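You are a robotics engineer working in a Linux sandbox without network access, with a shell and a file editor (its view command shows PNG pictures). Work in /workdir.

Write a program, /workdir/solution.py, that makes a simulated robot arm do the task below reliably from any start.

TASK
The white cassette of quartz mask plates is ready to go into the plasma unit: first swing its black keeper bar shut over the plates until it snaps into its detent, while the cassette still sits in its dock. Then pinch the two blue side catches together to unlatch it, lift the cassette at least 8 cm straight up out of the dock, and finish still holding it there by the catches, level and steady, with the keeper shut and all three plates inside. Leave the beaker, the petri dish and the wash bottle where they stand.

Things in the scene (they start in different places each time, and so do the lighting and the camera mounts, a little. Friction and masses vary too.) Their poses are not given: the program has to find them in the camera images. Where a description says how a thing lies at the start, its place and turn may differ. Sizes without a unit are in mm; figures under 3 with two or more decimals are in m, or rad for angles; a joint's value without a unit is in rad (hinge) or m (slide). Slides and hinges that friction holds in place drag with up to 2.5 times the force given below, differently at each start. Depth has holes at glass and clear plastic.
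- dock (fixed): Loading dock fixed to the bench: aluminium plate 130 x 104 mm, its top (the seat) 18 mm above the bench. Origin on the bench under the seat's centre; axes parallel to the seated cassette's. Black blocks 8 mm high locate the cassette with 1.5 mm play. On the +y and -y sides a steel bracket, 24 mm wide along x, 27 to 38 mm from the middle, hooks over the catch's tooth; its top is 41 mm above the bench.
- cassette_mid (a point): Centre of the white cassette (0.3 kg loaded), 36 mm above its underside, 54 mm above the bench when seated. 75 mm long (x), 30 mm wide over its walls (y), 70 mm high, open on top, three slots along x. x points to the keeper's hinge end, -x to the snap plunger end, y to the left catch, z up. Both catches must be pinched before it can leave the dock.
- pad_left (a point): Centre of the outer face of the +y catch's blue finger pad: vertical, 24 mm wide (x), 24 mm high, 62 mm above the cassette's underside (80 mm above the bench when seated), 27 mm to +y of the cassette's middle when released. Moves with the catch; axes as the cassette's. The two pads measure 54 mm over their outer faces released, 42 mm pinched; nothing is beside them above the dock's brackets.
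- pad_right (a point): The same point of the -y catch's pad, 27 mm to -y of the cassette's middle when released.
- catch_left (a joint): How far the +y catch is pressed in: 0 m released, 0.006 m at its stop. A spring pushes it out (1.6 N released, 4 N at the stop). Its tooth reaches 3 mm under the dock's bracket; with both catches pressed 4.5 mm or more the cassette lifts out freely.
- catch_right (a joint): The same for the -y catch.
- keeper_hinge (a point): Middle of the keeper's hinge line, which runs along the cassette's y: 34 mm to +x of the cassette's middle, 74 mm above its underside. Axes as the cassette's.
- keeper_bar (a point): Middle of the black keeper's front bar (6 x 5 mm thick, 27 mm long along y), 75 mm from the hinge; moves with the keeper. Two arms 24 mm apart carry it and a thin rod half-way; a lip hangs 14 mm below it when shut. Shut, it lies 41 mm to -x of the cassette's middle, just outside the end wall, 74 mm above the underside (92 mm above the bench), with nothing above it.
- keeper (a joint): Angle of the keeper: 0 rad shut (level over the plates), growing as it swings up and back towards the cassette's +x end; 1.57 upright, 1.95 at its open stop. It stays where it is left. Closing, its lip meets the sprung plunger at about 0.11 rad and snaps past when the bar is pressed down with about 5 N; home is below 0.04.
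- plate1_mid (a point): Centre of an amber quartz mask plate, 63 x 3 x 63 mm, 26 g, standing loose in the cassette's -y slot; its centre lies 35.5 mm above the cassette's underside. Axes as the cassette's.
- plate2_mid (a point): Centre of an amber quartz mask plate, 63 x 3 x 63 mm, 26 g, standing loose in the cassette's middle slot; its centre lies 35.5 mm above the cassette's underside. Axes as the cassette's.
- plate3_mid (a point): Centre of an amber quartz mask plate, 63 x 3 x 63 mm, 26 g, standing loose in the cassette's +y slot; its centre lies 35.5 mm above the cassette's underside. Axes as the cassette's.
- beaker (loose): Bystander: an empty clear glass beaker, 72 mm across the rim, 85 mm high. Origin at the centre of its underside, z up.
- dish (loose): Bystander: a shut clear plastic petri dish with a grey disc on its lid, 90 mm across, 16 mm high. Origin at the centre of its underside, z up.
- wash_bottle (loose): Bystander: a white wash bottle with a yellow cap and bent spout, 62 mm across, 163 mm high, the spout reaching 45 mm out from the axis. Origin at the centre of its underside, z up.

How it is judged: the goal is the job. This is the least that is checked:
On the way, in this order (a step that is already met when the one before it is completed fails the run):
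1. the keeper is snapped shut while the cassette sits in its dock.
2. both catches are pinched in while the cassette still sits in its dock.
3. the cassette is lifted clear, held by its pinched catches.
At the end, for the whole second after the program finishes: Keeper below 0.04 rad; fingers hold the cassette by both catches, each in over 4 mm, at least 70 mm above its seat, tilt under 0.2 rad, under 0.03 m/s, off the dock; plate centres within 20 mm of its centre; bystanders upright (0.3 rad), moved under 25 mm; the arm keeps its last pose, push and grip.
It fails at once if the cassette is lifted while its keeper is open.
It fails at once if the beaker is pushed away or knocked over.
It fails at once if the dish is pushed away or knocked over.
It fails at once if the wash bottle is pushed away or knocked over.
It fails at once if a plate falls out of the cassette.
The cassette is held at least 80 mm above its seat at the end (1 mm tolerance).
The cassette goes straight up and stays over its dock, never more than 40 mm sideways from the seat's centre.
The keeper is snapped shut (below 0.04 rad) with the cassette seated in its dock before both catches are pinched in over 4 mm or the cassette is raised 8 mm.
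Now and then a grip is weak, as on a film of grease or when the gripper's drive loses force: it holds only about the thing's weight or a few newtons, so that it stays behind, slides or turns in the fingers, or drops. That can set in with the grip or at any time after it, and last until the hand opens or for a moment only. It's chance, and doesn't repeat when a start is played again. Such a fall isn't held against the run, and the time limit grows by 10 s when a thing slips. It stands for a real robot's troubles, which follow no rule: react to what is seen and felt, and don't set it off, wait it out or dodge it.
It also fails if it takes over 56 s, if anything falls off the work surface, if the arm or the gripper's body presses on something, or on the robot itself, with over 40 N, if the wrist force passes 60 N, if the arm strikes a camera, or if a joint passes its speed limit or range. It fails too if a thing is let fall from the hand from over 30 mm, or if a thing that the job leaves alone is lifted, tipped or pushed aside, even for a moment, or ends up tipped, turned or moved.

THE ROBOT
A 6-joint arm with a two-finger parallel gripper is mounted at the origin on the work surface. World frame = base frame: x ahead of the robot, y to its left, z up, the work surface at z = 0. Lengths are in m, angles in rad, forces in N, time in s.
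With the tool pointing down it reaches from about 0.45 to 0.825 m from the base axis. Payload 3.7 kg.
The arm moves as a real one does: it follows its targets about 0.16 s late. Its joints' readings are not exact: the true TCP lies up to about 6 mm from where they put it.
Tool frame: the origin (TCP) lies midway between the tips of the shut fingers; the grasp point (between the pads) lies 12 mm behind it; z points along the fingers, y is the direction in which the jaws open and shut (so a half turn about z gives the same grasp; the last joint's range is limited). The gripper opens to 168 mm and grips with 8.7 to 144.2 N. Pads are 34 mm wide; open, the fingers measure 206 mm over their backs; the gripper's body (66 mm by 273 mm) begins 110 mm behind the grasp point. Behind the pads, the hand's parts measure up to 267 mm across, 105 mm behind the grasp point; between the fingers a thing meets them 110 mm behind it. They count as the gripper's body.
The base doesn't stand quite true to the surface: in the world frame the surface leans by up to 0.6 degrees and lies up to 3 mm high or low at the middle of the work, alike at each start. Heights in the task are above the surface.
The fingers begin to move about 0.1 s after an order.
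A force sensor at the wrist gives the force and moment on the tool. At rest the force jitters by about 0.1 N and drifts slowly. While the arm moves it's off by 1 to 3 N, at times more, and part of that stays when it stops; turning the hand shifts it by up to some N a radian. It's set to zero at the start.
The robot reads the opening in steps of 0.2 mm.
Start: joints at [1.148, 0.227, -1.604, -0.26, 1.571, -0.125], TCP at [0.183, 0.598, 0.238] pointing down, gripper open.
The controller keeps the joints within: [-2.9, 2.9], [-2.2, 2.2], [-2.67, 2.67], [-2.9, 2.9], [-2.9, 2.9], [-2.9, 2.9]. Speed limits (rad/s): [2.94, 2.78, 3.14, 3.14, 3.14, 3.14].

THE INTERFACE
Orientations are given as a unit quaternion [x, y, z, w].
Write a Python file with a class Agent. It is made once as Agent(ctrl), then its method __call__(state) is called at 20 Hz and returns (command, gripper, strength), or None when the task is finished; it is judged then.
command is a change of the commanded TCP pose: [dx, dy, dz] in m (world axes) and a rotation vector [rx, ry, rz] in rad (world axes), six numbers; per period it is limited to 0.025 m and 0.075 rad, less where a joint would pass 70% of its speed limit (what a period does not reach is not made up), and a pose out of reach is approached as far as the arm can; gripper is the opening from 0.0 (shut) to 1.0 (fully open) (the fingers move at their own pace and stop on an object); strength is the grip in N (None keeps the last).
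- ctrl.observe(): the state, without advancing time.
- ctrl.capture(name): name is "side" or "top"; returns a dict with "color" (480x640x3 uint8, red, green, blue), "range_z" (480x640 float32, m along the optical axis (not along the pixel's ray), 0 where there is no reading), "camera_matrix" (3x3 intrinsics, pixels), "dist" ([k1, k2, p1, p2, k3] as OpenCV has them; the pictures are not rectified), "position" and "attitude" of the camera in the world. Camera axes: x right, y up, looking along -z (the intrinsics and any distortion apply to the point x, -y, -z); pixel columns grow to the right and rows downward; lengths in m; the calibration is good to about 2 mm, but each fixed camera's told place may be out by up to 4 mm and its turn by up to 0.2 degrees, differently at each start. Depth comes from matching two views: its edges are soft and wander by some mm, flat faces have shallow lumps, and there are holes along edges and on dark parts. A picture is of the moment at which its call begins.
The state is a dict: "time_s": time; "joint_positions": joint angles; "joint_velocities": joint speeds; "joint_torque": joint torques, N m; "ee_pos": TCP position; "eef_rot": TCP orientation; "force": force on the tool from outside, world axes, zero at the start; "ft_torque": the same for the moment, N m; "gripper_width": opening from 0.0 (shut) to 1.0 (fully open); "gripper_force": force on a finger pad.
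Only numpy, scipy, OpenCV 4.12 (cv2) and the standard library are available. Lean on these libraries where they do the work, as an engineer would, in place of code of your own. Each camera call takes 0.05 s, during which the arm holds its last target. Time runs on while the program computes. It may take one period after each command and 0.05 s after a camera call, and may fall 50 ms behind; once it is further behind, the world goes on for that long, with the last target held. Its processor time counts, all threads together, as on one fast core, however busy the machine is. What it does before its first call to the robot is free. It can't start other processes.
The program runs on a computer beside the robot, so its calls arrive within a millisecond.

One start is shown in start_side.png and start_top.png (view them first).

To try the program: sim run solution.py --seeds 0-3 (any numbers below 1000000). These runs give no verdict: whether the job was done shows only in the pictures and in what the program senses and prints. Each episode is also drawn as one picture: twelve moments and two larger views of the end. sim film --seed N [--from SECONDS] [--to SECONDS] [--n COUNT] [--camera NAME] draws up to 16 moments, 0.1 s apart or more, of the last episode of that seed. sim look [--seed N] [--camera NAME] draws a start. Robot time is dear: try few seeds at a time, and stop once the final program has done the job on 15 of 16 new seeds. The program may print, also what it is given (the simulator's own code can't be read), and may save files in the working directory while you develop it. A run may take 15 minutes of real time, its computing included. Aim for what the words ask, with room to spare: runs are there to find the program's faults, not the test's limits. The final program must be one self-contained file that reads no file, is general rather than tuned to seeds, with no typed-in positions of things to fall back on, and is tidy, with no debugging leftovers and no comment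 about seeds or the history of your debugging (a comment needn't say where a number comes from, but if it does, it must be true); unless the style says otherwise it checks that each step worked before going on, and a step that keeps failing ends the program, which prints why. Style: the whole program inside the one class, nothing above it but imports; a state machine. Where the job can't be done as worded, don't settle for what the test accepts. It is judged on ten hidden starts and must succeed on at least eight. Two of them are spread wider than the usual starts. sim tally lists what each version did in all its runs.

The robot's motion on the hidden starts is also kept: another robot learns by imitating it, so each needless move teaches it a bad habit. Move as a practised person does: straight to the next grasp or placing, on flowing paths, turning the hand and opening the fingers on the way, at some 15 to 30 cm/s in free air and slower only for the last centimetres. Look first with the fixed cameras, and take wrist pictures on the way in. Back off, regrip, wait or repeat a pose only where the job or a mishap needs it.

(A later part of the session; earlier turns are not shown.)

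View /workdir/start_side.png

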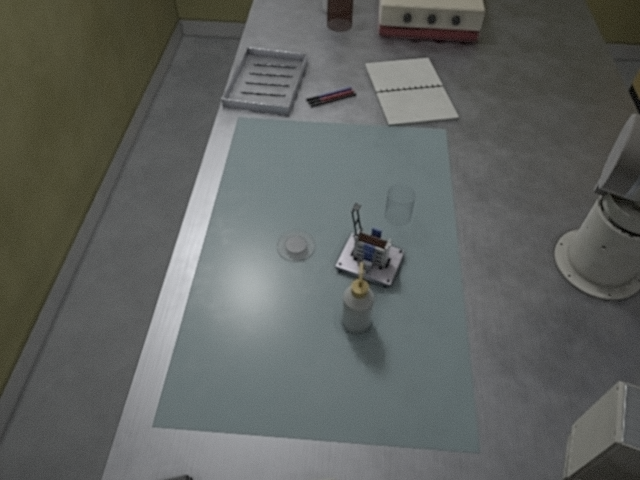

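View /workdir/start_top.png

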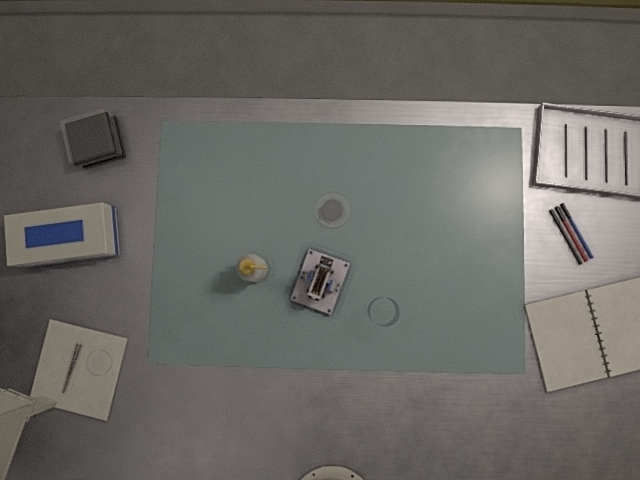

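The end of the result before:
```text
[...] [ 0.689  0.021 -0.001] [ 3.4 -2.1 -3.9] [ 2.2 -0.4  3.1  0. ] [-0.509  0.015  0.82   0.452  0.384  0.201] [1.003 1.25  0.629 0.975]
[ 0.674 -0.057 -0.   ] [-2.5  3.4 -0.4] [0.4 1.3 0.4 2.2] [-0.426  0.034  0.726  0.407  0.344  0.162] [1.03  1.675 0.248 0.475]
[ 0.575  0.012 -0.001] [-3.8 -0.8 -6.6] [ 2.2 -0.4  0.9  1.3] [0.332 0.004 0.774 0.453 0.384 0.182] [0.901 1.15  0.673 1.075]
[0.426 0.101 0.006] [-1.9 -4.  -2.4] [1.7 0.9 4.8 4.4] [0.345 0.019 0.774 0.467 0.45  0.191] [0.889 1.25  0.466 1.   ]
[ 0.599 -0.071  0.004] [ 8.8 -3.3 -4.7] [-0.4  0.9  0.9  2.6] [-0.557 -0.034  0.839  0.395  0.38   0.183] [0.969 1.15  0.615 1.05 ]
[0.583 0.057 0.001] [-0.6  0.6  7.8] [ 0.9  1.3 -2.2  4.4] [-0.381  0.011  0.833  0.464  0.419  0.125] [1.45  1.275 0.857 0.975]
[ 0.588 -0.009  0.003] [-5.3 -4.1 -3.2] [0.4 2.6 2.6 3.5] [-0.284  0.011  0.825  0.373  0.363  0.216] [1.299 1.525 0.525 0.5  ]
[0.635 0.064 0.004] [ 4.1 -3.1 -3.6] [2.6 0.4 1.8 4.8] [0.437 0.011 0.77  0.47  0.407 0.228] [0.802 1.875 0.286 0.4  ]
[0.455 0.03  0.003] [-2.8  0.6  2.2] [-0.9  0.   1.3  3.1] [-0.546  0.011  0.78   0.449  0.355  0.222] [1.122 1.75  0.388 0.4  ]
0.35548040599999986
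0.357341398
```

```bash
cd /workdir; mkdir -p logs; cat > e1.py <<'E'
exec(open('/workdir/v1.py').read())
import pickle
np.set_printoptions(precision=3,suppress=True,linewidth=200)
class Agent(Base):
    def __init__(s,ctrl):
        s.ctrl=ctrl;s.g=s.run();s.log=[];s.grip=1.;s.F=20.;s.tag='';s.pics=[]
    def __call__(s,st):
        s.st=st
        if not s.log:
            s.p=np.array(st['ee_pos']);s.r=Rotation.from_quat(st['eef_rot'])
        p0,r0=s.p.copy(),s.r
        try: next(s.g)
        except StopIteration:
            pickle.dump((s.log,s.pics,s.origin,s.yaw),open('/workdir/logs/e1_%d.pkl'%(s.origin[0]*1000),'wb'));return None
        s.log.append(dict(st,cmd=s.p.copy(),tag=s.tag,grip=s.grip))
        return np.r_[s.p-p0,(s.r*r0.inv()).as_rotvec()],s.grip,s.F
    def W(s,p): return s.Rz.apply(np.array(p,float)/1000)+s.origin
    def snap(s): s.pics.append((s.tag,s.st,s.ctrl.capture('side'),s.ctrl.capture('top')))
    def path(s,pts,speeds,rot=None,turn=1):
        pts=np.vstack([s.p,pts]);d=np.r_[0,np.cumsum(np.linalg.norm(np.diff(pts,axis=0),axis=1))]
        c=PchipInterpolator(d,pts);u=np.linspace(0,d[-1],400);v=np.interp(u,d,speeds)
        du=u[1];v[0]=.02
        for i in range(1,400): v[i]=min(v[i],np.sqrt(v[i-1]**2+2*.7*du))
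        for i in range(398,-1,-1): v[i]=min(v[i],np.sqrt(v[i+1]**2+2*.7*du))
        t=np.r_[0,np.cumsum(du*2/(v[1:]+v[:-1]))];r0=s.r
        for x in np.interp(np.arange(.05,t[-1]+.05,.05),t,u):
            s.p=c(x)
            if rot is not None:
                f=min(1,x/d[turn]);s.r=Rotation.from_rotvec((rot*r0.inv()).as_rotvec()*f)*r0
            yield
    def wait(s,n):
        for _ in range(n): yield
    def run(s):
        s.survey();s.Rz=Rotation.from_euler('z',s.yaw)
        rot=s.Rz*Rotation.from_euler('x',np.pi)
        s.grip=0;s.tag='go'
        x0=34-75*np.cos(max(s.angle,1.57))+15+17
        yield from s.path(s.W([[x0,0,225],[x0,0,152]]),[.3,.2,.03],rot)
        yield from s.wait(6);s.snap()
        s.tag='sweep'
        pts=[[34-58*np.cos(a)+17,0,92+58*np.sin(a)] for a in np.linspace(1.57,.55,6)]
        yield from s.path(s.W(pts),[.08]*7)
        s.tag='hop'
        yield from s.path(s.W([[-15,0,136],[-36,0,130],[-38,0,114]]),[.08,.08,.08,.02])
        yield from s.wait(4);s.snap()
        s.tag='press';f0=s.st['force'].copy()
        for i in range(100):
            if s.st['force'][2]-f0[2]>12:break
            s.p=s.p-[0,0,.0005];yield
        s.tag='hold';yield from s.wait(8);s.snap()
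        s.tag='up'
        yield from s.path(s.W([[-38,0,115]]),[.08,.03]);s.grip=.48
        yield from s.wait(14);s.snap()
        s.tag='down'
        yield from s.path(s.W([[0,0,110],[0,0,68]]),[.1,.1,.03]);yield from s.wait(8);s.snap()
        s.tag='pinch';s.F=9.
        for w in np.arange(80,36,-1.):
            s.grip=w/168;yield
        yield from s.wait(8);s.F=30.;s.tag='firm';yield from s.wait(8);s.snap()
        s.tag='lift'
        yield from s.path(s.W([[0,0,90],[0,0,168]]),[.03,.05,.03]);s.tag='end';yield from s.wait(14);s.snap()
E
cat > pl.py <<'E'
import pickle,sys,numpy as np
from scipy.spatial.transform import Rotation as R
log,pics,o,yaw=pickle.load(open(sys.argv[1],'rb'));Ri=R.from_euler('z',-yaw)
f=lambda a,n=1:' '.join('%6.*f'%(n,x) for x in a)
for l in log:
    if len(sys.argv)>2 and l['tag'] not in sys.argv[2:]:continue
    print('%5.2f %-7s'%(l['time_s'],l['tag'][:7]),f(Ri.apply(l['cmd']-o)*1000),'|',f(Ri.apply(l['ee_pos']-o)*1000),'|',f(Ri.apply(l['force'])),'|',f(Ri.apply(l['ft_torque']),2),'|',f([l['grip']*168,l['gripper_width']*168,l['gripper_force']]))
E
sim run e1.py --seeds 3; python pl.py logs/e1_*.pkl; ls pics
```

```text
seed 3: ran (20.5 s, 0.3 s of it while the program computed)
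  peaks (forces smoothed over 0.04 s; joint_speed as a share of its limit): {'wrist_N': 42.79, 'joint_speed': 0.3}
  printed:
    [0.538 0.028 0.004] [-0.7  1.3  1.5] [ 0.4 -0.4  2.2  0.9] [ 0.086 -0.045  0.8    0.432  0.403  0.296] [1.179 1.675 0.438 0.4  ]
seed 3 drawn, picture: /workdir/pics/film_17_3.png
1 run
 0.00 go      -302.3  594.6  234.0 | -304.2  597.7  234.0 |    0.0    0.0    0.0 |  -0.01   0.00   0.00 |    0.0  168.1    0.0
 0.45 go      -298.6  588.8  234.0 | -304.2  597.7  234.0 |   -0.2    0.1   -0.2 |  -0.00  -0.00  -0.00 |    0.0  168.1    0.0
 0.50 go      -293.2  580.2  234.0 | -304.2  597.6  234.1 |   -0.6    0.6    0.5 |   0.12   0.05  -0.00 |    0.0  168.1    0.0
 0.55 go      -286.1  569.0  234.0 | -303.6  596.3  233.9 |   -0.7    1.9    0.5 |   0.24   0.13  -0.01 |    0.0  164.7    0.0
 0.60 go      -277.3  555.1  234.0 | -301.8  593.0  233.3 |   -1.9    2.8   -0.3 |   0.29   0.19   0.01 |    0.0  158.3    0.0
 0.65 go      -266.9  538.6  234.0 | -298.4  587.1  232.7 |   -1.8    2.5   -0.7 |   0.30   0.20  -0.00 |    0.0  151.1    0.0
 0.70 go      -254.9  519.8  233.9 | -293.2  578.6  232.4 |   -1.4    2.6   -0.6 |   0.29   0.20   0.00 |    0.0  143.4    0.0
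 0.75 go      -241.6  498.7  233.9 | -286.2  567.7  232.5 |   -1.8    2.5   -0.6 |   0.29   0.19  -0.01 |    0.0  135.7    0.0
 0.80 go      -228.1  477.4  233.9 | -277.4  554.3  232.8 |   -1.6    2.7   -1.5 |   0.28   0.17   0.00 |    0.0  128.0    0.0
 0.85 go      -215.0  456.6  233.9 | -267.1  538.4  233.2 |   -1.3    3.8   -1.3 |   0.26   0.16  -0.01 |    0.0  120.1    0.0
 0.90 go      -202.2  436.4  233.9 | -255.2  520.3  233.7 |   -0.6    2.5   -1.4 |   0.17   0.11  -0.00 |    0.0  112.4    0.0
 0.95 go      -189.8  416.8  233.8 | -242.4  500.8  234.3 |   -0.2    0.7   -0.9 |   0.07   0.05   0.01 |    0.0  104.5    0.0
 1.00 go      -177.8  397.7  233.8 | -229.1  480.6  235.1 |   -0.2    0.3   -0.7 |  -0.02   0.00  -0.01 |    0.0   96.8    0.0
 1.05 go      -166.0  379.2  233.8 | -215.8  460.3  235.7 |    0.2    0.3   -1.7 |  -0.04  -0.03  -0.01 |    0.0   88.9    0.0
 1.10 go      -154.6  361.2  233.7 | -202.8  440.2  236.2 |    0.9   -0.4   -0.7 |  -0.07  -0.05  -0.00 |    0.0   81.2    0.0
 1.15 go      -143.6  343.7  233.7 | -190.0  420.7  236.5 |   -0.1   -0.5   -0.6 |  -0.09  -0.03  -0.01 |    0.0   73.3    0.0
 1.20 go      -132.9  326.7  233.6 | -177.7  401.6  236.7 |    0.2   -0.9   -0.7 |  -0.08  -0.05  -0.01 |    0.0   65.6    0.0
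 1.25 go      -122.5  310.3  233.6 | -165.9  383.0  236.7 |   -0.1   -1.0   -0.0 |  -0.08  -0.03  -0.01 |    0.0   57.7    0.0
 1.30 go      -112.4  294.4  233.5 | -154.5  364.9  236.6 |    0.3   -1.1   -0.5 |  -0.09  -0.03  -0.01 |    0.0   50.0    0.0
 1.35 go      -102.6  278.9  233.4 | -143.5  347.3  236.4 |    0.0   -1.3    0.6 |  -0.08  -0.04  -0.00 |    0.0   42.1    0.0
 1.40 go       -93.2  264.0  233.4 | -132.8  330.2  236.2 |    0.4   -1.2   -0.8 |  -0.09  -0.03  -0.00 |    0.0   34.4    0.0
 1.45 go       -84.0  249.5  233.3 | -122.4  313.6  236.1 |    1.3   -1.2   -0.2 |  -0.08  -0.03  -0.01 |    0.0   26.7    0.0
 1.50 go       -75.2  235.6  233.2 | -112.4  297.6  235.9 |   -0.4   -0.8   -1.1 |  -0.09  -0.03  -0.01 |    0.0   18.8    0.0
 1.55 go       -66.7  222.1  233.1 | -102.7  282.0  235.8 |    1.0   -1.7   -0.4 |  -0.06  -0.09  -0.00 |    0.0   11.1    0.0
 1.60 go       -58.4  209.0  233.0 |  -93.8  266.7  235.2 |   -0.1   -1.8    0.7 |  -0.10  -0.03  -0.00 |    0.0    4.1    0.0
 1.65 go       -50.5  196.5  232.9 |  -85.2  252.0  234.7 |   -0.8   -0.8   -0.4 |  -0.09   0.01  -0.01 |    0.0    1.5    0.0
 1.70 go       -42.8  184.3  232.8 |  -76.6  237.9  234.5 |    0.5   -1.0    0.5 |  -0.09  -0.02   0.00 |    0.0    0.6    0.0
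 1.75 go       -35.4  172.7  232.7 |  -68.1  224.3  234.4 |    0.8   -1.5    0.4 |  -0.08  -0.03  -0.01 |    0.0    0.4    0.0
 1.80 go       -28.3  161.4  232.5 |  -59.8  211.2  234.3 |    0.5   -1.4   -0.5 |  -0.08  -0.04  -0.01 |    0.0    0.4    0.0
 1.85 go       -21.5  150.6  232.4 |  -51.9  198.6  234.1 |    0.2   -1.9   -0.2 |  -0.08  -0.04  -0.01 |    0.0    0.4    0.0
 1.90 go       -14.9  140.3  232.3 |  -44.3  186.4  234.0 |    0.3   -1.6   -1.3 |  -0.08  -0.04  -0.00 |    0.0    0.4    0.0
 1.95 go        -8.6  130.3  232.1 |  -37.0  174.6  233.8 |    0.7   -2.5   -0.3 |  -0.08  -0.03  -0.00 |    0.0    0.4    0.0
 2.00 go        -2.6  120.8  232.0 |  -29.9  163.3  233.6 |   -0.1   -0.8    0.3 |  -0.09  -0.03  -0.01 |    0.0    0.4    0.0
 2.05 go         3.2  111.7  231.8 |  -23.1  152.5  233.4 |   -0.5   -0.9   -0.6 |  -0.09  -0.03  -0.01 |    0.0    0.4    0.0
 2.10 go         8.7  103.0  231.7 |  -16.6  142.0  233.2 |   -0.7   -1.2   -0.3 |  -0.08  -0.03  -0.01 |    0.0    0.4    0.0
 2.15 go        13.9   94.7  231.5 |  -10.3  132.0  233.0 |   -0.1   -0.8    0.2 |  -0.08  -0.03  -0.01 |    0.0    0.4    0.0
 2.20 go        18.9   86.8  231.3 |   -4.3  122.4  232.9 |    0.1   -0.3   -0.6 |  -0.08  -0.02   0.00 |    0.0    0.4    0.0
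 2.25 go        23.7   79.2  231.1 |    1.4  113.3  232.7 |    0.7   -1.0   -0.3 |  -0.08  -0.03   0.00 |    0.0    0.4    0.0
 2.30 go        28.2   72.1  230.9 |    6.9  104.5  232.5 |    1.0   -1.3   -0.6 |  -0.07  -0.04  -0.01 |    0.0    0.4    0.0
 2.35 go        32.5   65.3  230.7 |   12.2   96.1  232.3 |    0.7   -0.4   -0.5 |  -0.08  -0.03   0.00 |    0.0    0.4    0.0
 2.40 go        36.6   58.9  230.5 |   17.3   88.2  232.1 |    0.1   -1.6    0.5 |  -0.10  -0.01  -0.01 |    0.0    0.4    0.0
 2.45 go        40.4   52.8  230.3 |   22.2   80.7  232.0 |    0.0   -1.3   -0.3 |  -0.09  -0.02  -0.01 |    0.0    0.4    0.0
 2.50 go        44.0   47.2  230.1 |   27.0   73.6  231.8 |    0.2   -1.5   -0.3 |  -0.07  -0.04  -0.01 |    0.0    0.4    0.0
 2.55 go        47.3   41.8  229.9 |   31.5   66.9  231.5 |   -0.2   -1.3   -0.1 |  -0.07  -0.03  -0.01 |    0.0    0.4    0.0
 2.60 go        50.5   36.8  229.6 |   35.7   60.5  231.2 |    0.6   -0.9   -1.0 |  -0.07  -0.04  -0.00 |    0.0    0.4    0.0
 2.65 go        53.4   32.2  229.4 |   39.7   54.5  230.9 |    0.7   -0.9   -1.5 |  -0.09  -0.02  -0.01 |    0.0    0.4    0.0
 2.70 go        56.2   27.9  229.1 |   43.5   48.8  230.7 |    0.5   -0.9   -1.5 |  -0.08  -0.03  -0.01 |    0.0    0.4    0.0
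 2.75 go        58.7   23.9  228.9 |   47.0   43.5  230.5 |    0.6   -1.1   -0.6 |  -0.08  -0.02  -0.01 |    0.0    0.4    0.0
 2.80 go        61.0   20.3  228.6 |   50.3   38.5  230.3 |    0.3   -1.8   -0.6 |  -0.08  -0.04  -0.01 |    0.0    0.4    0.0
 2.85 go        63.1   16.9  228.4 |   53.2   33.8  230.1 |    0.9   -1.2   -0.2 |  -0.08  -0.03  -0.00 |    0.0    0.4    0.0
 2.90 go        65.0   13.9  228.1 |   55.9   29.5  229.8 |    0.1   -1.1   -1.0 |  -0.09  -0.02  -0.01 |    0.0    0.4    0.0
 2.95 go        66.7   11.2  227.8 |   58.4   25.4  229.5 |   -0.0   -1.1   -1.0 |  -0.08  -0.02  -0.00 |    0.0    0.4    0.0
 3.00 go        68.2    8.8  227.5 |   60.7   21.8  229.2 |   -0.2   -1.3   -0.8 |  -0.08  -0.02  -0.00 |    0.0    0.4    0.0
 3.05 go        69.6    6.7  227.2 |   62.8   18.4  229.0 |   -0.1   -1.4   -0.3 |  -0.08  -0.02  -0.01 |    0.0    0.4    0.0
 3.10 go        70.7    4.9  226.9 |   64.7   15.3  228.7 |   -0.5   -1.6   -0.5 |  -0.08  -0.02  -0.00 |    0.0    0.4    0.0
 3.15 go        71.7    3.4  226.6 |   66.4   12.6  228.4 |    0.0   -1.0   -0.3 |  -0.09  -0.01  -0.01 |    0.0    0.4    0.0
 3.20 go        72.4    2.2  226.3 |   68.0   10.2  228.1 |    0.4   -1.2   -0.4 |  -0.07  -0.02  -0.00 |    0.0    0.4    0.0
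 3.25 go        73.0    1.2  226.0 |   69.3    8.0  227.8 |    0.3   -1.6   -0.8 |  -0.08  -0.02  -0.01 |    0.0    0.4    0.0
 3.30 go        73.5    0.5  225.7 |   70.3    6.2  227.4 |    0.3   -1.5   -0.5 |  -0.08  -0.02  -0.01 |    0.0    0.4    0.0
 3.35 go        73.7    0.1  225.3 |   71.2    4.7  227.0 |    0.1   -1.3   -0.8 |  -0.07  -0.02  -0.01 |    0.0    0.4    0.0
 3.40 go        73.8    0.0  225.0 |   71.8    3.4  226.6 |   -0.2   -1.6   -0.6 |  -0.08  -0.02  -0.01 |    0.0    0.4    0.0
 3.45 go        73.8   -0.0  222.7 |   72.4    2.4  226.2 |   -0.1   -1.2   -0.5 |  -0.09  -0.02  -0.00 |    0.0    0.4    0.0
 3.50 go        73.8   -0.0  217.5 |   72.8    1.7  225.9 |    0.2   -1.6   -0.5 |  -0.07  -0.03  -0.00 |    0.0    0.4    0.0
 3.55 go        73.8   -0.0  210.8 |   73.3    1.3  225.6 |   -0.7   -0.6   -0.9 |  -0.05   0.05  -0.02 |    0.0    0.4    0.0
 3.60 go        73.8   -0.0  203.7 |   74.4    0.9  225.3 |   -0.1   -1.0    1.1 |  -0.06  -0.02  -0.01 |    0.0    0.4    0.0
 3.65 go        73.8   -0.0  196.6 |   75.2    0.7  223.3 |    0.3   -1.6    2.3 |  -0.06  -0.04  -0.01 |    0.0    0.4    0.0
 3.70 go        73.8   -0.0  189.9 |   75.4    0.6  219.0 |    0.3   -1.0    1.4 |  -0.05  -0.02  -0.01 |    0.0    0.4    0.0
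 3.75 go        73.8   -0.0  183.8 |   75.0    0.7  212.7 |   -0.1   -0.5    0.5 |  -0.04   0.02   0.00 |    0.0    0.4    0.0
 3.80 go        73.8   -0.0  178.2 |   74.6    0.8  205.6 |    0.3   -0.4   -0.5 |  -0.05   0.02  -0.01 |    0.0    0.4    0.0
 3.85 go        73.8   -0.0  173.3 |   74.3    0.8  198.5 |   -0.5   -1.2   -0.8 |  -0.04   0.02  -0.01 |    0.0    0.4    0.0
 3.90 go        73.8   -0.0  168.9 |   74.0    0.9  191.6 |    0.2   -1.1   -0.8 |  -0.04   0.01  -0.01 |    0.0    0.4    0.0
 3.95 go        73.8   -0.0  165.2 |   73.9    0.9  185.3 |    0.2   -0.6   -0.8 |  -0.04   0.00  -0.00 |    0.0    0.4    0.0
 4.00 go        73.8   -0.0  161.9 |   73.7    0.9  179.5 |    0.5   -1.5   -0.7 |  -0.05  -0.01  -0.01 |    0.0    0.4    0.0
 4.05 go        73.8   -0.0  159.0 |   73.7    0.9  174.5 |   -0.5   -1.3   -0.7 |  -0.06  -0.00  -0.01 |    0.0    0.4    0.0
 4.10 go        73.8   -0.0  156.5 |   73.7    0.9  170.1 |   -0.1   -1.0   -0.6 |  -0.04   0.01  -0.01 |    0.0    0.4    0.0
 4.15 go        73.8   -0.0  154.4 |   73.7    0.9  166.3 |    0.2   -1.2   -1.3 |  -0.05  -0.01  -0.01 |    0.0    0.4    0.0
 4.20 go        73.8   -0.0  152.5 |   73.8    0.8  163.0 |    0.6   -0.9   -0.7 |  -0.04  -0.01  -0.00 |    0.0    0.4    0.0
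 4.25 go        73.8   -0.0  152.0 |   73.9    0.7  160.2 |    0.1   -1.0   -0.8 |  -0.05   0.00  -0.01 |    0.0    0.4    0.0
 4.30 go        73.8   -0.0  152.0 |   73.9    0.7  157.8 |    0.2   -1.0   -0.5 |  -0.05   0.00  -0.01 |    0.0    0.4    0.0
 4.35 go        73.8   -0.0  152.0 |   73.9    0.6  155.7 |   -0.5   -1.4   -1.1 |  -0.05   0.00  -0.01 |    0.0    0.4    0.0
 4.40 go        73.8   -0.0  152.0 |   73.8    0.6  154.1 |   -0.3   -1.2   -0.7 |  -0.05   0.00  -0.02 |    0.0    0.4    0.0
 4.45 go        73.8   -0.0  152.0 |   73.7    0.6  153.2 |   -0.4   -1.1   -0.6 |  -0.04   0.01  -0.02 |    0.0    0.4    0.0
 4.50 go        73.8   -0.0  152.0 |   73.8    0.6  152.9 |   -0.4   -1.1   -0.5 |  -0.05   0.00  -0.01 |    0.0    0.4    0.0
 4.55 go        73.8   -0.0  152.0 |   74.0    0.6  153.0 |   -0.2   -1.1    0.0 |  -0.05   0.01  -0.01 |    0.0    0.4    0.0
 4.60 sweep     71.9    0.0  151.9 |   74.1    0.6  153.1 |   -0.1   -1.4    0.1 |  -0.05  -0.01  -0.02 |    0.0    0.4    0.0
 4.75 sweep     68.4    0.0  151.6 |   74.1    0.6  153.0 |   -0.1   -1.1    0.0 |  -0.04  -0.01  -0.01 |    0.0    0.4    0.0
 4.80 sweep     64.4   -0.0  151.2 |   73.9    0.6  152.7 |    0.5   -0.9    0.1 |  -0.04  -0.09  -0.01 |    0.0    0.4    0.0
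 4.85 sweep     60.4   -0.0  150.9 |   72.8    0.6  152.0 |    1.0   -0.6   -0.4 |  -0.05  -0.13  -0.00 |    0.0    0.4    0.0
 4.90 sweep     56.4   -0.0  150.5 |   70.5    0.7  151.0 |    0.6   -0.8   -1.0 |  -0.05  -0.12  -0.01 |    0.0    0.4    0.0
 4.95 sweep     52.5   -0.0  150.1 |   67.3    0.7  150.3 |   -0.2   -0.9   -1.3 |  -0.05  -0.06  -0.01 |    0.0    0.4    0.0
 5.00 sweep     48.5   -0.0  149.8 |   63.7    0.7  150.2 |    0.5   -1.2   -1.6 |  -0.05  -0.13  -0.01 |    0.0    0.4    0.3
 5.05 sweep     44.5    0.0  149.4 |   60.1    0.7  150.6 |    0.9   -1.3   -0.7 |  -0.05  -0.09  -0.00 |    0.0    0.4    0.1
 5.10 sweep     40.5    0.0  149.0 |   56.5    0.6  151.0 |    0.4   -1.6   -0.4 |  -0.04  -0.09  -0.01 |    0.0    0.4    0.1
 5.15 sweep     36.6    0.0  148.2 |   52.8    0.5  151.2 |    0.5   -1.1   -0.7 |  -0.04  -0.11   0.00 |    0.0    0.4    0.2
 5.20 sweep     32.7   -0.0  147.1 |   48.9    0.5  151.1 |    0.2   -1.1   -0.7 |  -0.07  -0.12  -0.00 |    0.0    0.4    0.2
 5.25 sweep     29.0   -0.0  145.6 |   45.0    0.5  150.7 |    0.4   -1.5   -0.4 |  -0.08  -0.10  -0.00 |    0.0    0.4    0.2
 5.30 sweep     25.3   -0.0  144.0 |   41.1    0.5  150.0 |    0.6   -1.2   -0.6 |  -0.09  -0.10  -0.00 |    0.0    0.4    0.2
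 5.35 sweep     21.8   -0.0  142.1 |   37.2    0.5  149.1 |    0.8   -1.1   -0.4 |  -0.08  -0.10  -0.01 |    0.0    0.4    0.1
 5.40 sweep     18.4   -0.0  140.0 |   33.4    0.5  148.0 |    0.4   -1.1    0.0 |  -0.08  -0.08   0.00 |    0.0    0.4    0.1
 5.45 sweep     15.2   -0.0  137.6 |   29.7    0.5  146.5 |    0.8   -1.4    0.1 |  -0.09  -0.08  -0.00 |    0.0    0.4    0.1
 5.50 sweep     12.1    0.0  135.0 |   26.0    0.5  144.8 |    0.1   -1.4   -0.7 |  -0.08  -0.08   0.01 |    0.0    0.4    0.1
 5.55 sweep      9.2   -0.0  132.2 |   22.5    0.5  142.8 |    0.7   -1.4   -0.6 |  -0.08  -0.07  -0.01 |    0.0    0.4    0.1
 5.60 sweep      6.6   -0.0  129.3 |   19.1    0.5  140.6 |    0.3   -1.3   -0.4 |  -0.07  -0.07  -0.00 |    0.0    0.4    0.1
 5.65 sweep      4.1   -0.0  126.1 |   15.9    0.5  138.2 |    0.6   -0.9    0.0 |  -0.06  -0.05   0.00 |    0.0    0.4    0.1
 5.70 sweep      1.9   -0.0  122.8 |   12.8    0.6  135.6 |    0.1   -0.5    0.2 |  -0.06  -0.05  -0.01 |    0.0    0.4    0.1
 5.75 sweep      1.6   -0.0  122.3 |    9.9    0.6  132.8 |    0.5   -1.0    0.1 |  -0.06  -0.05  -0.00 |    0.0    0.4    0.1
 5.80 hop        0.3   -0.0  124.3 |    7.3    0.6  129.9 |    0.1   -1.3   -0.5 |  -0.06  -0.04  -0.00 |    0.0    0.4    0.1
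 5.85 hop       -2.3    0.0  127.8 |    4.7    0.6  126.8 |   -0.4   -1.1   -1.1 |  -0.06  -0.01   0.00 |    0.0    0.4    0.1
 5.90 hop       -5.2   -0.0  131.1 |    2.5    0.7  124.4 |   -0.6   -0.6   -1.9 |  -0.05  -0.03  -0.01 |    0.0    0.4    0.1
 5.95 hop       -8.4   -0.0  133.7 |    0.6    0.8  123.4 |    0.3   -1.0   -3.1 |  -0.03  -0.02  -0.01 |    0.0    0.4    0.0
 6.00 hop      -11.6   -0.0  135.4 |   -1.1    0.7  124.5 |    0.1   -0.8   -2.2 |  -0.05  -0.06  -0.01 |    0.0    0.4    0.0
 6.05 hop      -15.0   -0.0  136.0 |   -3.1    0.7  127.1 |    0.2   -1.0   -1.0 |  -0.04  -0.05   0.00 |    0.0    0.4    0.0
 6.10 hop      -19.0   -0.0  135.7 |   -5.2    0.6  130.6 |    0.5   -1.3   -0.6 |  -0.04  -0.04  -0.01 |    0.0    0.4    0.0
 6.15 hop      -23.7   -0.0  135.0 |   -7.6    0.5  134.1 |    0.3   -1.2    0.5 |  -0.04  -0.03  -0.02 |    0.0    0.4    0.0
 6.20 hop      -28.5   -0.0  133.9 |  -10.3    0.4  136.7 |    0.4   -1.7    1.1 |  -0.05  -0.05  -0.01 |    0.0    0.4    0.0
 6.25 hop      -32.6    0.0  132.5 |  -13.7    0.4  137.9 |    0.5   -1.0    1.3 |  -0.05  -0.06  -0.01 |    0.0    0.4    0.0
< truncated lines 123-251 >
...2.0   75.6    0.0
13.15 pinch      0.0    0.0   68.0 |    0.2    0.6   68.6 |   -0.2   -0.9   -0.7 |  -0.04   0.01  -0.01 |   71.0   74.6    0.0
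13.20 pinch      0.0    0.0   68.0 |    0.2    0.6   68.6 |   -0.3   -0.9   -0.5 |  -0.05   0.00  -0.01 |   70.0   73.5    0.0
13.25 pinch      0.0    0.0   68.0 |    0.2    0.7   68.6 |   -0.1   -0.9   -0.5 |  -0.05   0.01  -0.01 |   69.0   72.6    0.0
13.30 pinch      0.0    0.0   68.0 |    0.2    0.7   68.6 |   -0.1   -0.8   -0.5 |  -0.05   0.01  -0.01 |   68.0   71.6    0.0
13.35 pinch      0.0    0.0   68.0 |    0.2    0.6   68.6 |   -0.1   -1.0   -0.4 |  -0.04   0.01  -0.01 |   67.0   70.5    0.0
13.40 pinch      0.0    0.0   68.0 |    0.2    0.7   68.6 |   -0.2   -0.9   -0.5 |  -0.04   0.00  -0.01 |   66.0   69.6    0.0
13.45 pinch      0.0    0.0   68.0 |    0.2    0.7   68.6 |   -0.3   -0.8   -0.7 |  -0.05   0.00  -0.01 |   65.0   68.6    0.0
13.50 pinch      0.0    0.0   68.0 |    0.2    0.7   68.6 |   -0.2   -0.9   -0.7 |  -0.04   0.01  -0.01 |   64.0   67.5    0.0
13.55 pinch      0.0    0.0   68.0 |    0.2    0.7   68.6 |   -0.2   -0.8   -0.5 |  -0.04   0.01  -0.00 |   63.0   66.5    0.0
13.60 pinch      0.0    0.0   68.0 |    0.2    0.7   68.6 |   -0.3   -0.8   -0.6 |  -0.04   0.00  -0.00 |   62.0   65.6    0.0
13.65 pinch      0.0    0.0   68.0 |    0.2    0.7   68.6 |   -0.0   -0.7   -0.7 |  -0.04   0.01  -0.01 |   61.0   64.5    0.0
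13.70 pinch      0.0    0.0   68.0 |    0.2    0.7   68.6 |   -0.2   -0.8   -0.6 |  -0.05  -0.00  -0.01 |   60.0   63.5    0.0
13.75 pinch      0.0    0.0   68.0 |    0.2    0.7   68.6 |   -0.2   -0.9   -0.5 |  -0.04   0.01  -0.01 |   59.0   62.6    0.0
13.80 pinch      0.0    0.0   68.0 |    0.2    0.7   68.6 |   -0.4   -0.9   -0.7 |  -0.04   0.00  -0.01 |   58.0   61.5    0.0
13.85 pinch      0.0    0.0   68.0 |    0.2    0.7   68.6 |   -0.3   -1.0   -0.5 |  -0.05  -0.01  -0.01 |   57.0   60.5    0.0
13.90 pinch      0.0    0.0   68.0 |    0.2    0.7   68.6 |   -0.3   -0.8   -0.6 |  -0.05   0.01  -0.01 |   56.0   59.6    0.0
13.95 pinch      0.0    0.0   68.0 |    0.2    0.7   68.6 |   -0.2   -0.8   -0.6 |  -0.06   0.01  -0.00 |   55.0   58.5    0.0
14.00 pinch      0.0    0.0   68.0 |    0.2    0.7   68.6 |   -0.4   -0.5   -0.3 |   0.05  -0.00   0.00 |   54.0   57.5    0.2
14.05 pinch      0.0    0.0   68.0 |    0.2    0.7   68.6 |   -0.1    0.2   -0.3 |   0.19  -0.03  -0.01 |   53.0   56.6    0.3
14.10 pinch      0.0    0.0   68.0 |    0.2    0.7   68.7 |   -0.2   -0.0   -0.3 |   0.12  -0.03  -0.01 |   52.0   55.5    0.3
14.15 pinch      0.0    0.0   68.0 |    0.2    0.7   68.7 |   -0.6    0.5    0.7 |   0.37   0.06   0.02 |   51.0   54.5    0.7
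14.20 pinch      0.0    0.0   68.0 |    0.2    0.8   68.7 |   -0.6   -0.3    0.8 |  -0.03   0.11   0.02 |   50.0   53.6    1.7
14.25 pinch      0.0    0.0   68.0 |    0.2    0.8   68.7 |   -0.7   -0.4    0.8 |  -0.03   0.14   0.02 |   49.0   52.6    1.9
14.30 pinch      0.0    0.0   68.0 |    0.2    0.8   68.7 |   -0.8   -0.7    1.0 |  -0.04   0.17   0.02 |   48.0   51.5    2.1
14.35 pinch      0.0    0.0   68.0 |    0.2    0.8   68.7 |   -0.7   -0.8    1.2 |  -0.04   0.19   0.01 |   47.0   50.6    2.3
14.40 pinch      0.0    0.0   68.0 |    0.2    0.7   68.7 |   -0.9   -0.7    1.2 |  -0.04   0.21   0.01 |   46.0   49.6    2.5
14.45 pinch      0.0    0.0   68.0 |    0.2    0.7   68.7 |   -1.1   -0.5    1.3 |  -0.05   0.23   0.01 |   45.0   48.7    2.7
14.50 pinch      0.0    0.0   68.0 |    0.2    0.7   68.7 |   -1.0   -0.5    1.5 |  -0.04   0.25   0.02 |   44.0   47.6    2.9
14.55 pinch      0.0    0.0   68.0 |    0.2    0.7   68.7 |   -1.1   -0.6    1.6 |  -0.04   0.25   0.01 |   43.0   46.6    3.1
14.60 pinch      0.0    0.0   68.0 |    0.2    0.7   68.7 |   -1.4   -0.5    1.8 |  -0.04   0.28   0.01 |   42.0   45.7    3.3
14.65 pinch      0.0    0.0   68.0 |    0.2    0.7   68.7 |   -1.2   -0.6    1.9 |  -0.04   0.26   0.01 |   41.0   44.6    3.5
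14.70 pinch      0.0    0.0   68.0 |    0.3    0.7   68.7 |   -1.3   -0.4    2.1 |  -0.04   0.28   0.01 |   40.0   43.6    3.7
14.75 pinch      0.0    0.0   68.0 |    0.3    0.7   68.7 |   -1.2   -0.4    2.0 |  -0.03   0.29   0.01 |   39.0   42.7    3.9
14.80 pinch      0.0    0.0   68.0 |    0.3    0.9   68.7 |   -1.6    1.5    4.0 |   0.63   0.36   0.03 |   38.0   41.7    5.5
14.85 pinch      0.0    0.0   68.0 |    0.4    0.9   68.8 |   -2.3    1.3    5.4 |   0.54   0.50   0.06 |   37.0   41.2    9.0
14.90 pinch      0.0    0.0   68.0 |    0.4    0.9   68.8 |   -2.0    0.8    5.0 |   0.45   0.43   0.05 |   37.0   41.2    9.0
14.95 pinch      0.0    0.0   68.0 |    0.4    0.9   68.8 |   -1.7    0.9    5.1 |   0.41   0.43   0.06 |   37.0   41.2    9.0
15.00 pinch      0.0    0.0   68.0 |    0.4    0.9   68.8 |   -1.8    0.9    5.1 |   0.43   0.43   0.06 |   37.0   41.2    9.0
15.05 pinch      0.0    0.0   68.0 |    0.4    0.9   68.8 |   -1.9    0.6    5.1 |   0.42   0.43   0.06 |   37.0   41.2    9.0
15.10 pinch      0.0    0.0   68.0 |    0.4    0.9   68.8 |   -1.9    0.7    5.2 |   0.42   0.43   0.06 |   37.0   41.2    9.0
15.15 pinch      0.0    0.0   68.0 |    0.4    0.9   68.8 |   -1.7    0.9    5.1 |   0.42   0.44   0.07 |   37.0   41.2    9.0
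15.20 pinch      0.0    0.0   68.0 |    0.4    0.9   68.8 |   -1.7    0.7    5.0 |   0.42   0.44   0.07 |   37.0   41.2    9.0
15.25 pinch      0.0    0.0   68.0 |    0.4    0.9   68.8 |   -1.8    1.0    5.2 |   0.42   0.43   0.06 |   37.0   41.2    9.0
15.30 firm       0.0    0.0   68.0 |    0.4    0.9   68.8 |   -1.8    0.8    5.1 |   0.43   0.42   0.06 |   37.0   41.2    9.0
15.35 firm       0.0    0.0   68.0 |    0.8    1.0   69.1 |   -3.8    2.4   16.1 |   0.87   1.09   0.11 |   37.0   38.7   30.1
15.40 firm       0.0    0.0   68.0 |    0.9    1.1   69.2 |   -3.5    1.6   13.9 |   0.69   1.00   0.09 |   37.0   38.7   30.0
15.45 firm       0.0    0.0   68.0 |    0.9    1.1   69.1 |   -3.6    1.5   13.9 |   0.64   1.02   0.10 |   37.0   38.7   30.0
15.50 firm       0.0    0.0   68.0 |    0.9    1.1   69.1 |   -3.5    1.6   13.9 |   0.64   1.01   0.10 |   37.0   38.7   30.0
15.55 firm       0.0    0.0   68.0 |    0.9    1.1   69.2 |   -3.5    1.4   13.8 |   0.64   1.02   0.10 |   37.0   38.7   30.0
15.60 firm       0.0    0.0   68.0 |    0.9    1.1   69.1 |   -3.5    1.7   13.8 |   0.63   1.01   0.09 |   37.0   38.7   30.0
15.65 firm       0.0    0.0   68.0 |    0.9    1.1   69.2 |   -3.3    1.4   13.9 |   0.63   1.02   0.09 |   37.0   38.7   30.0
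15.70 lift       0.0    0.0   69.5 |    0.9    1.1   69.1 |   -3.4    1.4   13.9 |   0.63   1.00   0.09 |   37.0   38.7   30.0
15.85 lift       0.0    0.0   71.1 |    0.9    1.1   69.1 |   -3.5    1.5   14.0 |   0.64   1.01   0.09 |   37.0   38.7   30.0
15.90 lift       0.0    0.0   72.7 |    0.8    1.1   69.2 |   -2.5    1.0   10.0 |   0.51   0.67   0.09 |   37.0   38.7   30.0
15.95 lift       0.0    0.0   74.5 |    0.5    1.1   69.3 |    2.0   -0.2    3.6 |   0.20  -0.51   0.04 |   37.0   38.5   30.0
16.00 lift       0.0    0.0   76.3 |   -0.4    1.3   69.3 |    0.7   -1.3   -2.7 |  -0.07  -0.13  -0.01 |   37.0   38.5   30.0
16.05 lift       0.0    0.0   78.2 |   -1.4    1.3   69.8 |   -0.6   -1.2   -5.0 |  -0.05   0.08  -0.01 |   37.0   38.5   30.0
16.10 lift       0.0    0.0   80.3 |   -1.6    1.3   71.2 |   -0.5   -0.9   -4.5 |  -0.04   0.05  -0.00 |   37.0   38.5   30.0
16.15 lift       0.0    0.0   82.4 |   -1.2    1.2   73.4 |   -0.2   -1.0   -3.7 |  -0.02   0.01   0.00 |   37.0   38.5   30.0
16.20 lift       0.0    0.0   84.6 |   -0.7    1.1   75.8 |    0.2   -0.3   -3.3 |   0.16  -0.00   0.01 |   37.0   38.5   30.0
16.25 lift       0.0    0.0   86.9 |   -0.3    1.0   78.2 |    0.1   -1.1   -2.6 |  -0.05  -0.02  -0.01 |   37.0   38.5   30.0
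16.30 lift       0.0    0.0   89.3 |   -0.1    0.9   80.6 |    0.2   -1.2   -2.7 |  -0.05  -0.01   0.00 |   37.0   38.5   30.0
16.35 lift       0.0    0.0   91.8 |    0.0    0.9   82.8 |    0.1   -1.3   -3.4 |  -0.05  -0.00  -0.01 |   37.0   38.5   30.0
16.40 lift       0.0    0.0   94.2 |    0.0    0.9   85.0 |   -0.5   -1.3   -3.2 |  -0.05  -0.00  -0.01 |   37.0   38.5   30.0
16.45 lift       0.0    0.0   96.7 |    0.0    0.9   87.3 |   -0.2   -0.9   -3.2 |  -0.06   0.01  -0.02 |   37.0   38.5   30.0
16.50 lift       0.0    0.0   99.1 |    0.0    0.9   89.7 |   -0.3   -1.0   -3.4 |  -0.04   0.01  -0.01 |   37.0   38.5   30.0
16.55 lift       0.0    0.0  101.4 |    0.1    0.9   92.1 |    0.0   -1.1   -3.7 |  -0.05   0.01  -0.00 |   37.0   38.5   30.0
16.60 lift       0.0    0.0  103.8 |    0.1    0.9   94.6 |   -0.4   -0.5   -3.7 |  -0.05   0.01   0.00 |   37.0   38.5   30.0
16.65 lift       0.0    0.0  106.1 |    0.2    0.8   97.1 |   -0.4   -1.1   -3.1 |  -0.04   0.01  -0.01 |   37.0   38.5   30.0
16.70 lift       0.0    0.0  108.4 |    0.2    0.8   99.5 |    0.0   -1.5   -2.9 |  -0.05   0.00  -0.01 |   37.0   38.5   30.0
16.75 lift       0.0    0.0  110.6 |    0.2    0.7  101.9 |   -0.1   -1.4   -3.5 |  -0.05   0.01  -0.02 |   37.0   38.5   30.0
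16.80 lift       0.0    0.0  112.8 |    0.2    0.7  104.2 |    0.2   -1.0   -3.9 |  -0.06   0.01  -0.00 |   37.0   38.5   30.0
16.85 lift       0.0    0.0  115.0 |    0.2    0.7  106.5 |    0.0   -0.9   -3.9 |  -0.05   0.02  -0.01 |   37.0   38.5   30.0
16.90 lift       0.0    0.0  117.2 |    0.2    0.6  108.7 |    0.0   -0.5   -3.2 |  -0.05  -0.00  -0.00 |   37.0   38.5   30.0
16.95 lift       0.0    0.0  119.3 |    0.1    0.6  111.0 |   -0.2   -0.5   -3.1 |  -0.05   0.01  -0.01 |   37.0   38.5   30.0
17.00 lift       0.0    0.0  121.4 |    0.1    0.6  113.2 |    0.2   -1.0   -3.1 |  -0.05   0.01  -0.01 |   37.0   38.5   30.0
17.05 lift       0.0    0.0  123.5 |    0.1    0.6  115.3 |    0.1   -0.7   -3.1 |  -0.06   0.01  -0.01 |   37.0   38.5   30.0
17.10 lift       0.0    0.0  125.6 |    0.1    0.6  117.5 |    0.3   -0.8   -3.0 |  -0.06  -0.00  -0.01 |   37.0   38.5   30.0
17.15 lift       0.0    0.0  127.6 |    0.1    0.6  119.6 |    0.4   -0.8   -3.4 |  -0.05  -0.00  -0.01 |   37.0   38.5   30.0
17.20 lift       0.0    0.0  129.6 |    0.1    0.6  121.8 |    0.4   -0.5   -3.2 |  -0.05   0.00  -0.01 |   37.0   38.5   30.0
17.25 lift       0.0    0.0  131.6 |    0.1    0.6  123.8 |    0.2   -1.1   -3.7 |  -0.04  -0.01  -0.01 |   37.0   38.5   30.0
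17.30 lift       0.0    0.0  133.5 |    0.1    0.6  125.9 |    0.1   -1.2   -3.4 |  -0.05   0.01  -0.01 |   37.0   38.5   30.0
17.35 lift       0.0    0.0  135.5 |    0.1    0.6  127.9 |   -0.0   -0.9   -3.1 |  -0.05   0.02  -0.00 |   37.0   38.5   30.0
17.40 lift       0.0    0.0  137.4 |    0.1    0.6  129.9 |   -0.4   -0.9   -3.6 |  -0.05   0.01  -0.01 |   37.0   38.5   30.0
17.45 lift       0.0    0.0  139.3 |    0.1    0.6  131.9 |    0.2   -1.2   -3.7 |  -0.05   0.01  -0.01 |   37.0   38.5   30.0
17.50 lift       0.0    0.0  141.1 |    0.1    0.6  133.9 |    0.1   -1.2   -3.7 |  -0.04   0.00  -0.02 |   37.0   38.5   30.0
17.55 lift       0.0    0.0  142.9 |    0.1    0.6  135.8 |   -0.1   -1.1   -3.5 |  -0.03   0.00  -0.01 |   37.0   38.5   30.0
17.60 lift       0.0    0.0  144.8 |    0.1    0.6  137.7 |    0.2   -0.9   -3.1 |  -0.05   0.00   0.00 |   37.0   38.5   30.0
17.65 lift       0.0    0.0  146.5 |    0.1    0.5  139.6 |    0.3   -1.3   -3.4 |  -0.06   0.01  -0.01 |   37.0   38.5   30.0
17.70 lift       0.0    0.0  148.3 |    0.1    0.5  141.5 |    0.6   -0.7   -3.1 |  -0.05   0.01  -0.01 |   37.0   38.5   30.0
17.75 lift       0.0    0.0  150.0 |    0.1    0.5  143.3 |    0.4   -1.1   -3.1 |  -0.05   0.00  -0.01 |   37.0   38.5   30.0
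17.80 lift       0.0    0.0  151.8 |    0.1    0.6  145.1 |    0.2   -0.9   -2.9 |  -0.05   0.01  -0.01 |   37.0   38.5   30.0
17.85 lift       0.0    0.0  153.5 |    0.1    0.5  146.9 |   -0.1   -0.2   -3.2 |  -0.04  -0.00  -0.00 |   37.0   38.5   30.0
17.90 lift       0.0    0.0  155.1 |    0.1    0.5  148.7 |   -0.2   -1.3   -3.4 |  -0.05   0.01  -0.01 |   37.0   38.5   30.0
17.95 lift       0.0    0.0  156.8 |    0.1    0.5  150.4 |   -0.2   -0.9   -3.3 |  -0.04   0.01  -0.02 |   37.0   38.5   30.0
18.00 lift       0.0    0.0  158.4 |    0.1    0.5  152.1 |    0.3   -1.1   -3.2 |  -0.05   0.01  -0.01 |   37.0   38.5   30.0
18.05 lift       0.0    0.0  160.0 |    0.1    0.5  153.8 |   -0.3   -1.5   -3.5 |  -0.05   0.01  -0.02 |   37.0   38.5   30.0
18.10 lift       0.0    0.0  161.6 |    0.1    0.5  155.5 |   -0.5   -1.0   -3.2 |  -0.05   0.00  -0.01 |   37.0   38.5   30.0
18.15 lift       0.0    0.0  163.2 |    0.1    0.5  157.2 |    0.5   -1.7   -3.0 |  -0.07  -0.00  -0.01 |   37.0   38.5   30.0
18.20 lift       0.0    0.0  164.8 |    0.1    0.5  158.8 |    0.4   -1.6   -3.2 |  -0.06   0.00  -0.01 |   37.0   38.5   30.0
18.25 lift       0.0    0.0  166.3 |    0.1    0.5  160.4 |    0.4   -1.2   -3.3 |  -0.05   0.00  -0.01 |   37.0   38.5   30.0
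18.30 lift       0.0    0.0  167.8 |    0.1    0.5  162.0 |    0.6   -0.6   -3.3 |  -0.04  -0.00  -0.01 |   37.0   38.5   30.0
18.35 lift       0.0    0.0  168.0 |    0.1    0.5  163.6 |    0.5   -0.9   -3.0 |  -0.05  -0.01  -0.01 |   37.0   38.5   30.0
18.40 end        0.0    0.0  168.0 |    0.1    0.5  165.1 |   -0.1   -1.3   -3.5 |  -0.05   0.00  -0.01 |   37.0   38.5   30.0
18.45 end        0.0    0.0  168.0 |    0.2    0.5  166.6 |    0.1   -1.0   -3.2 |  -0.06   0.02  -0.01 |   37.0   38.5   30.0
18.50 end        0.0    0.0  168.0 |    0.3    0.5  167.8 |    0.4   -1.3   -2.7 |  -0.05   0.01  -0.01 |   37.0   38.5   30.0
18.55 end        0.0    0.0  168.0 |    0.4    0.5  168.5 |    0.5   -1.1   -3.0 |  -0.06   0.00   0.00 |   37.0   38.5   30.0
18.60 end        0.0    0.0  168.0 |    0.3    0.5  168.6 |    0.2   -1.0   -3.1 |  -0.05  -0.00  -0.01 |   37.0   38.5   30.0
18.65 end        0.0    0.0  168.0 |    0.1    0.5  168.5 |    0.3   -1.0   -3.5 |  -0.05   0.01  -0.00 |   37.0   38.5   30.0
18.70 end        0.0    0.0  168.0 |    0.0    0.6  168.4 |   -0.0   -0.7   -3.6 |  -0.05   0.01  -0.01 |   37.0   38.5   30.0
18.75 end        0.0    0.0  168.0 |   -0.0    0.6  168.4 |    0.1   -1.0   -3.5 |  -0.05   0.01  -0.01 |   37.0   38.5   30.0
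18.80 end        0.0    0.0  168.0 |   -0.0    0.6  168.4 |   -0.0   -0.8   -3.5 |  -0.04   0.02  -0.01 |   37.0   38.5   30.0
18.85 end        0.0    0.0  168.0 |    0.0    0.6  168.4 |    0.1   -0.9   -3.6 |  -0.04   0.01  -0.01 |   37.0   38.5   30.0
18.90 end        0.0    0.0  168.0 |    0.1    0.6  168.5 |    0.2   -1.0   -3.2 |  -0.04  -0.00  -0.01 |   37.0   38.5   30.0
18.95 end        0.0    0.0  168.0 |    0.1    0.6  168.5 |   -0.0   -0.8   -3.5 |  -0.05   0.00  -0.01 |   37.0   38.5   30.0
19.00 end        0.0    0.0  168.0 |    0.1    0.6  168.5 |    0.3   -0.9   -3.4 |  -0.05   0.01   0.00 |   37.0   38.5   30.0
19.05 end        0.0    0.0  168.0 |    0.1    0.6  168.5 |    0.0   -0.9   -3.5 |  -0.05   0.01  -0.01 |   37.0   38.5   30.0
film_17_3.png
```

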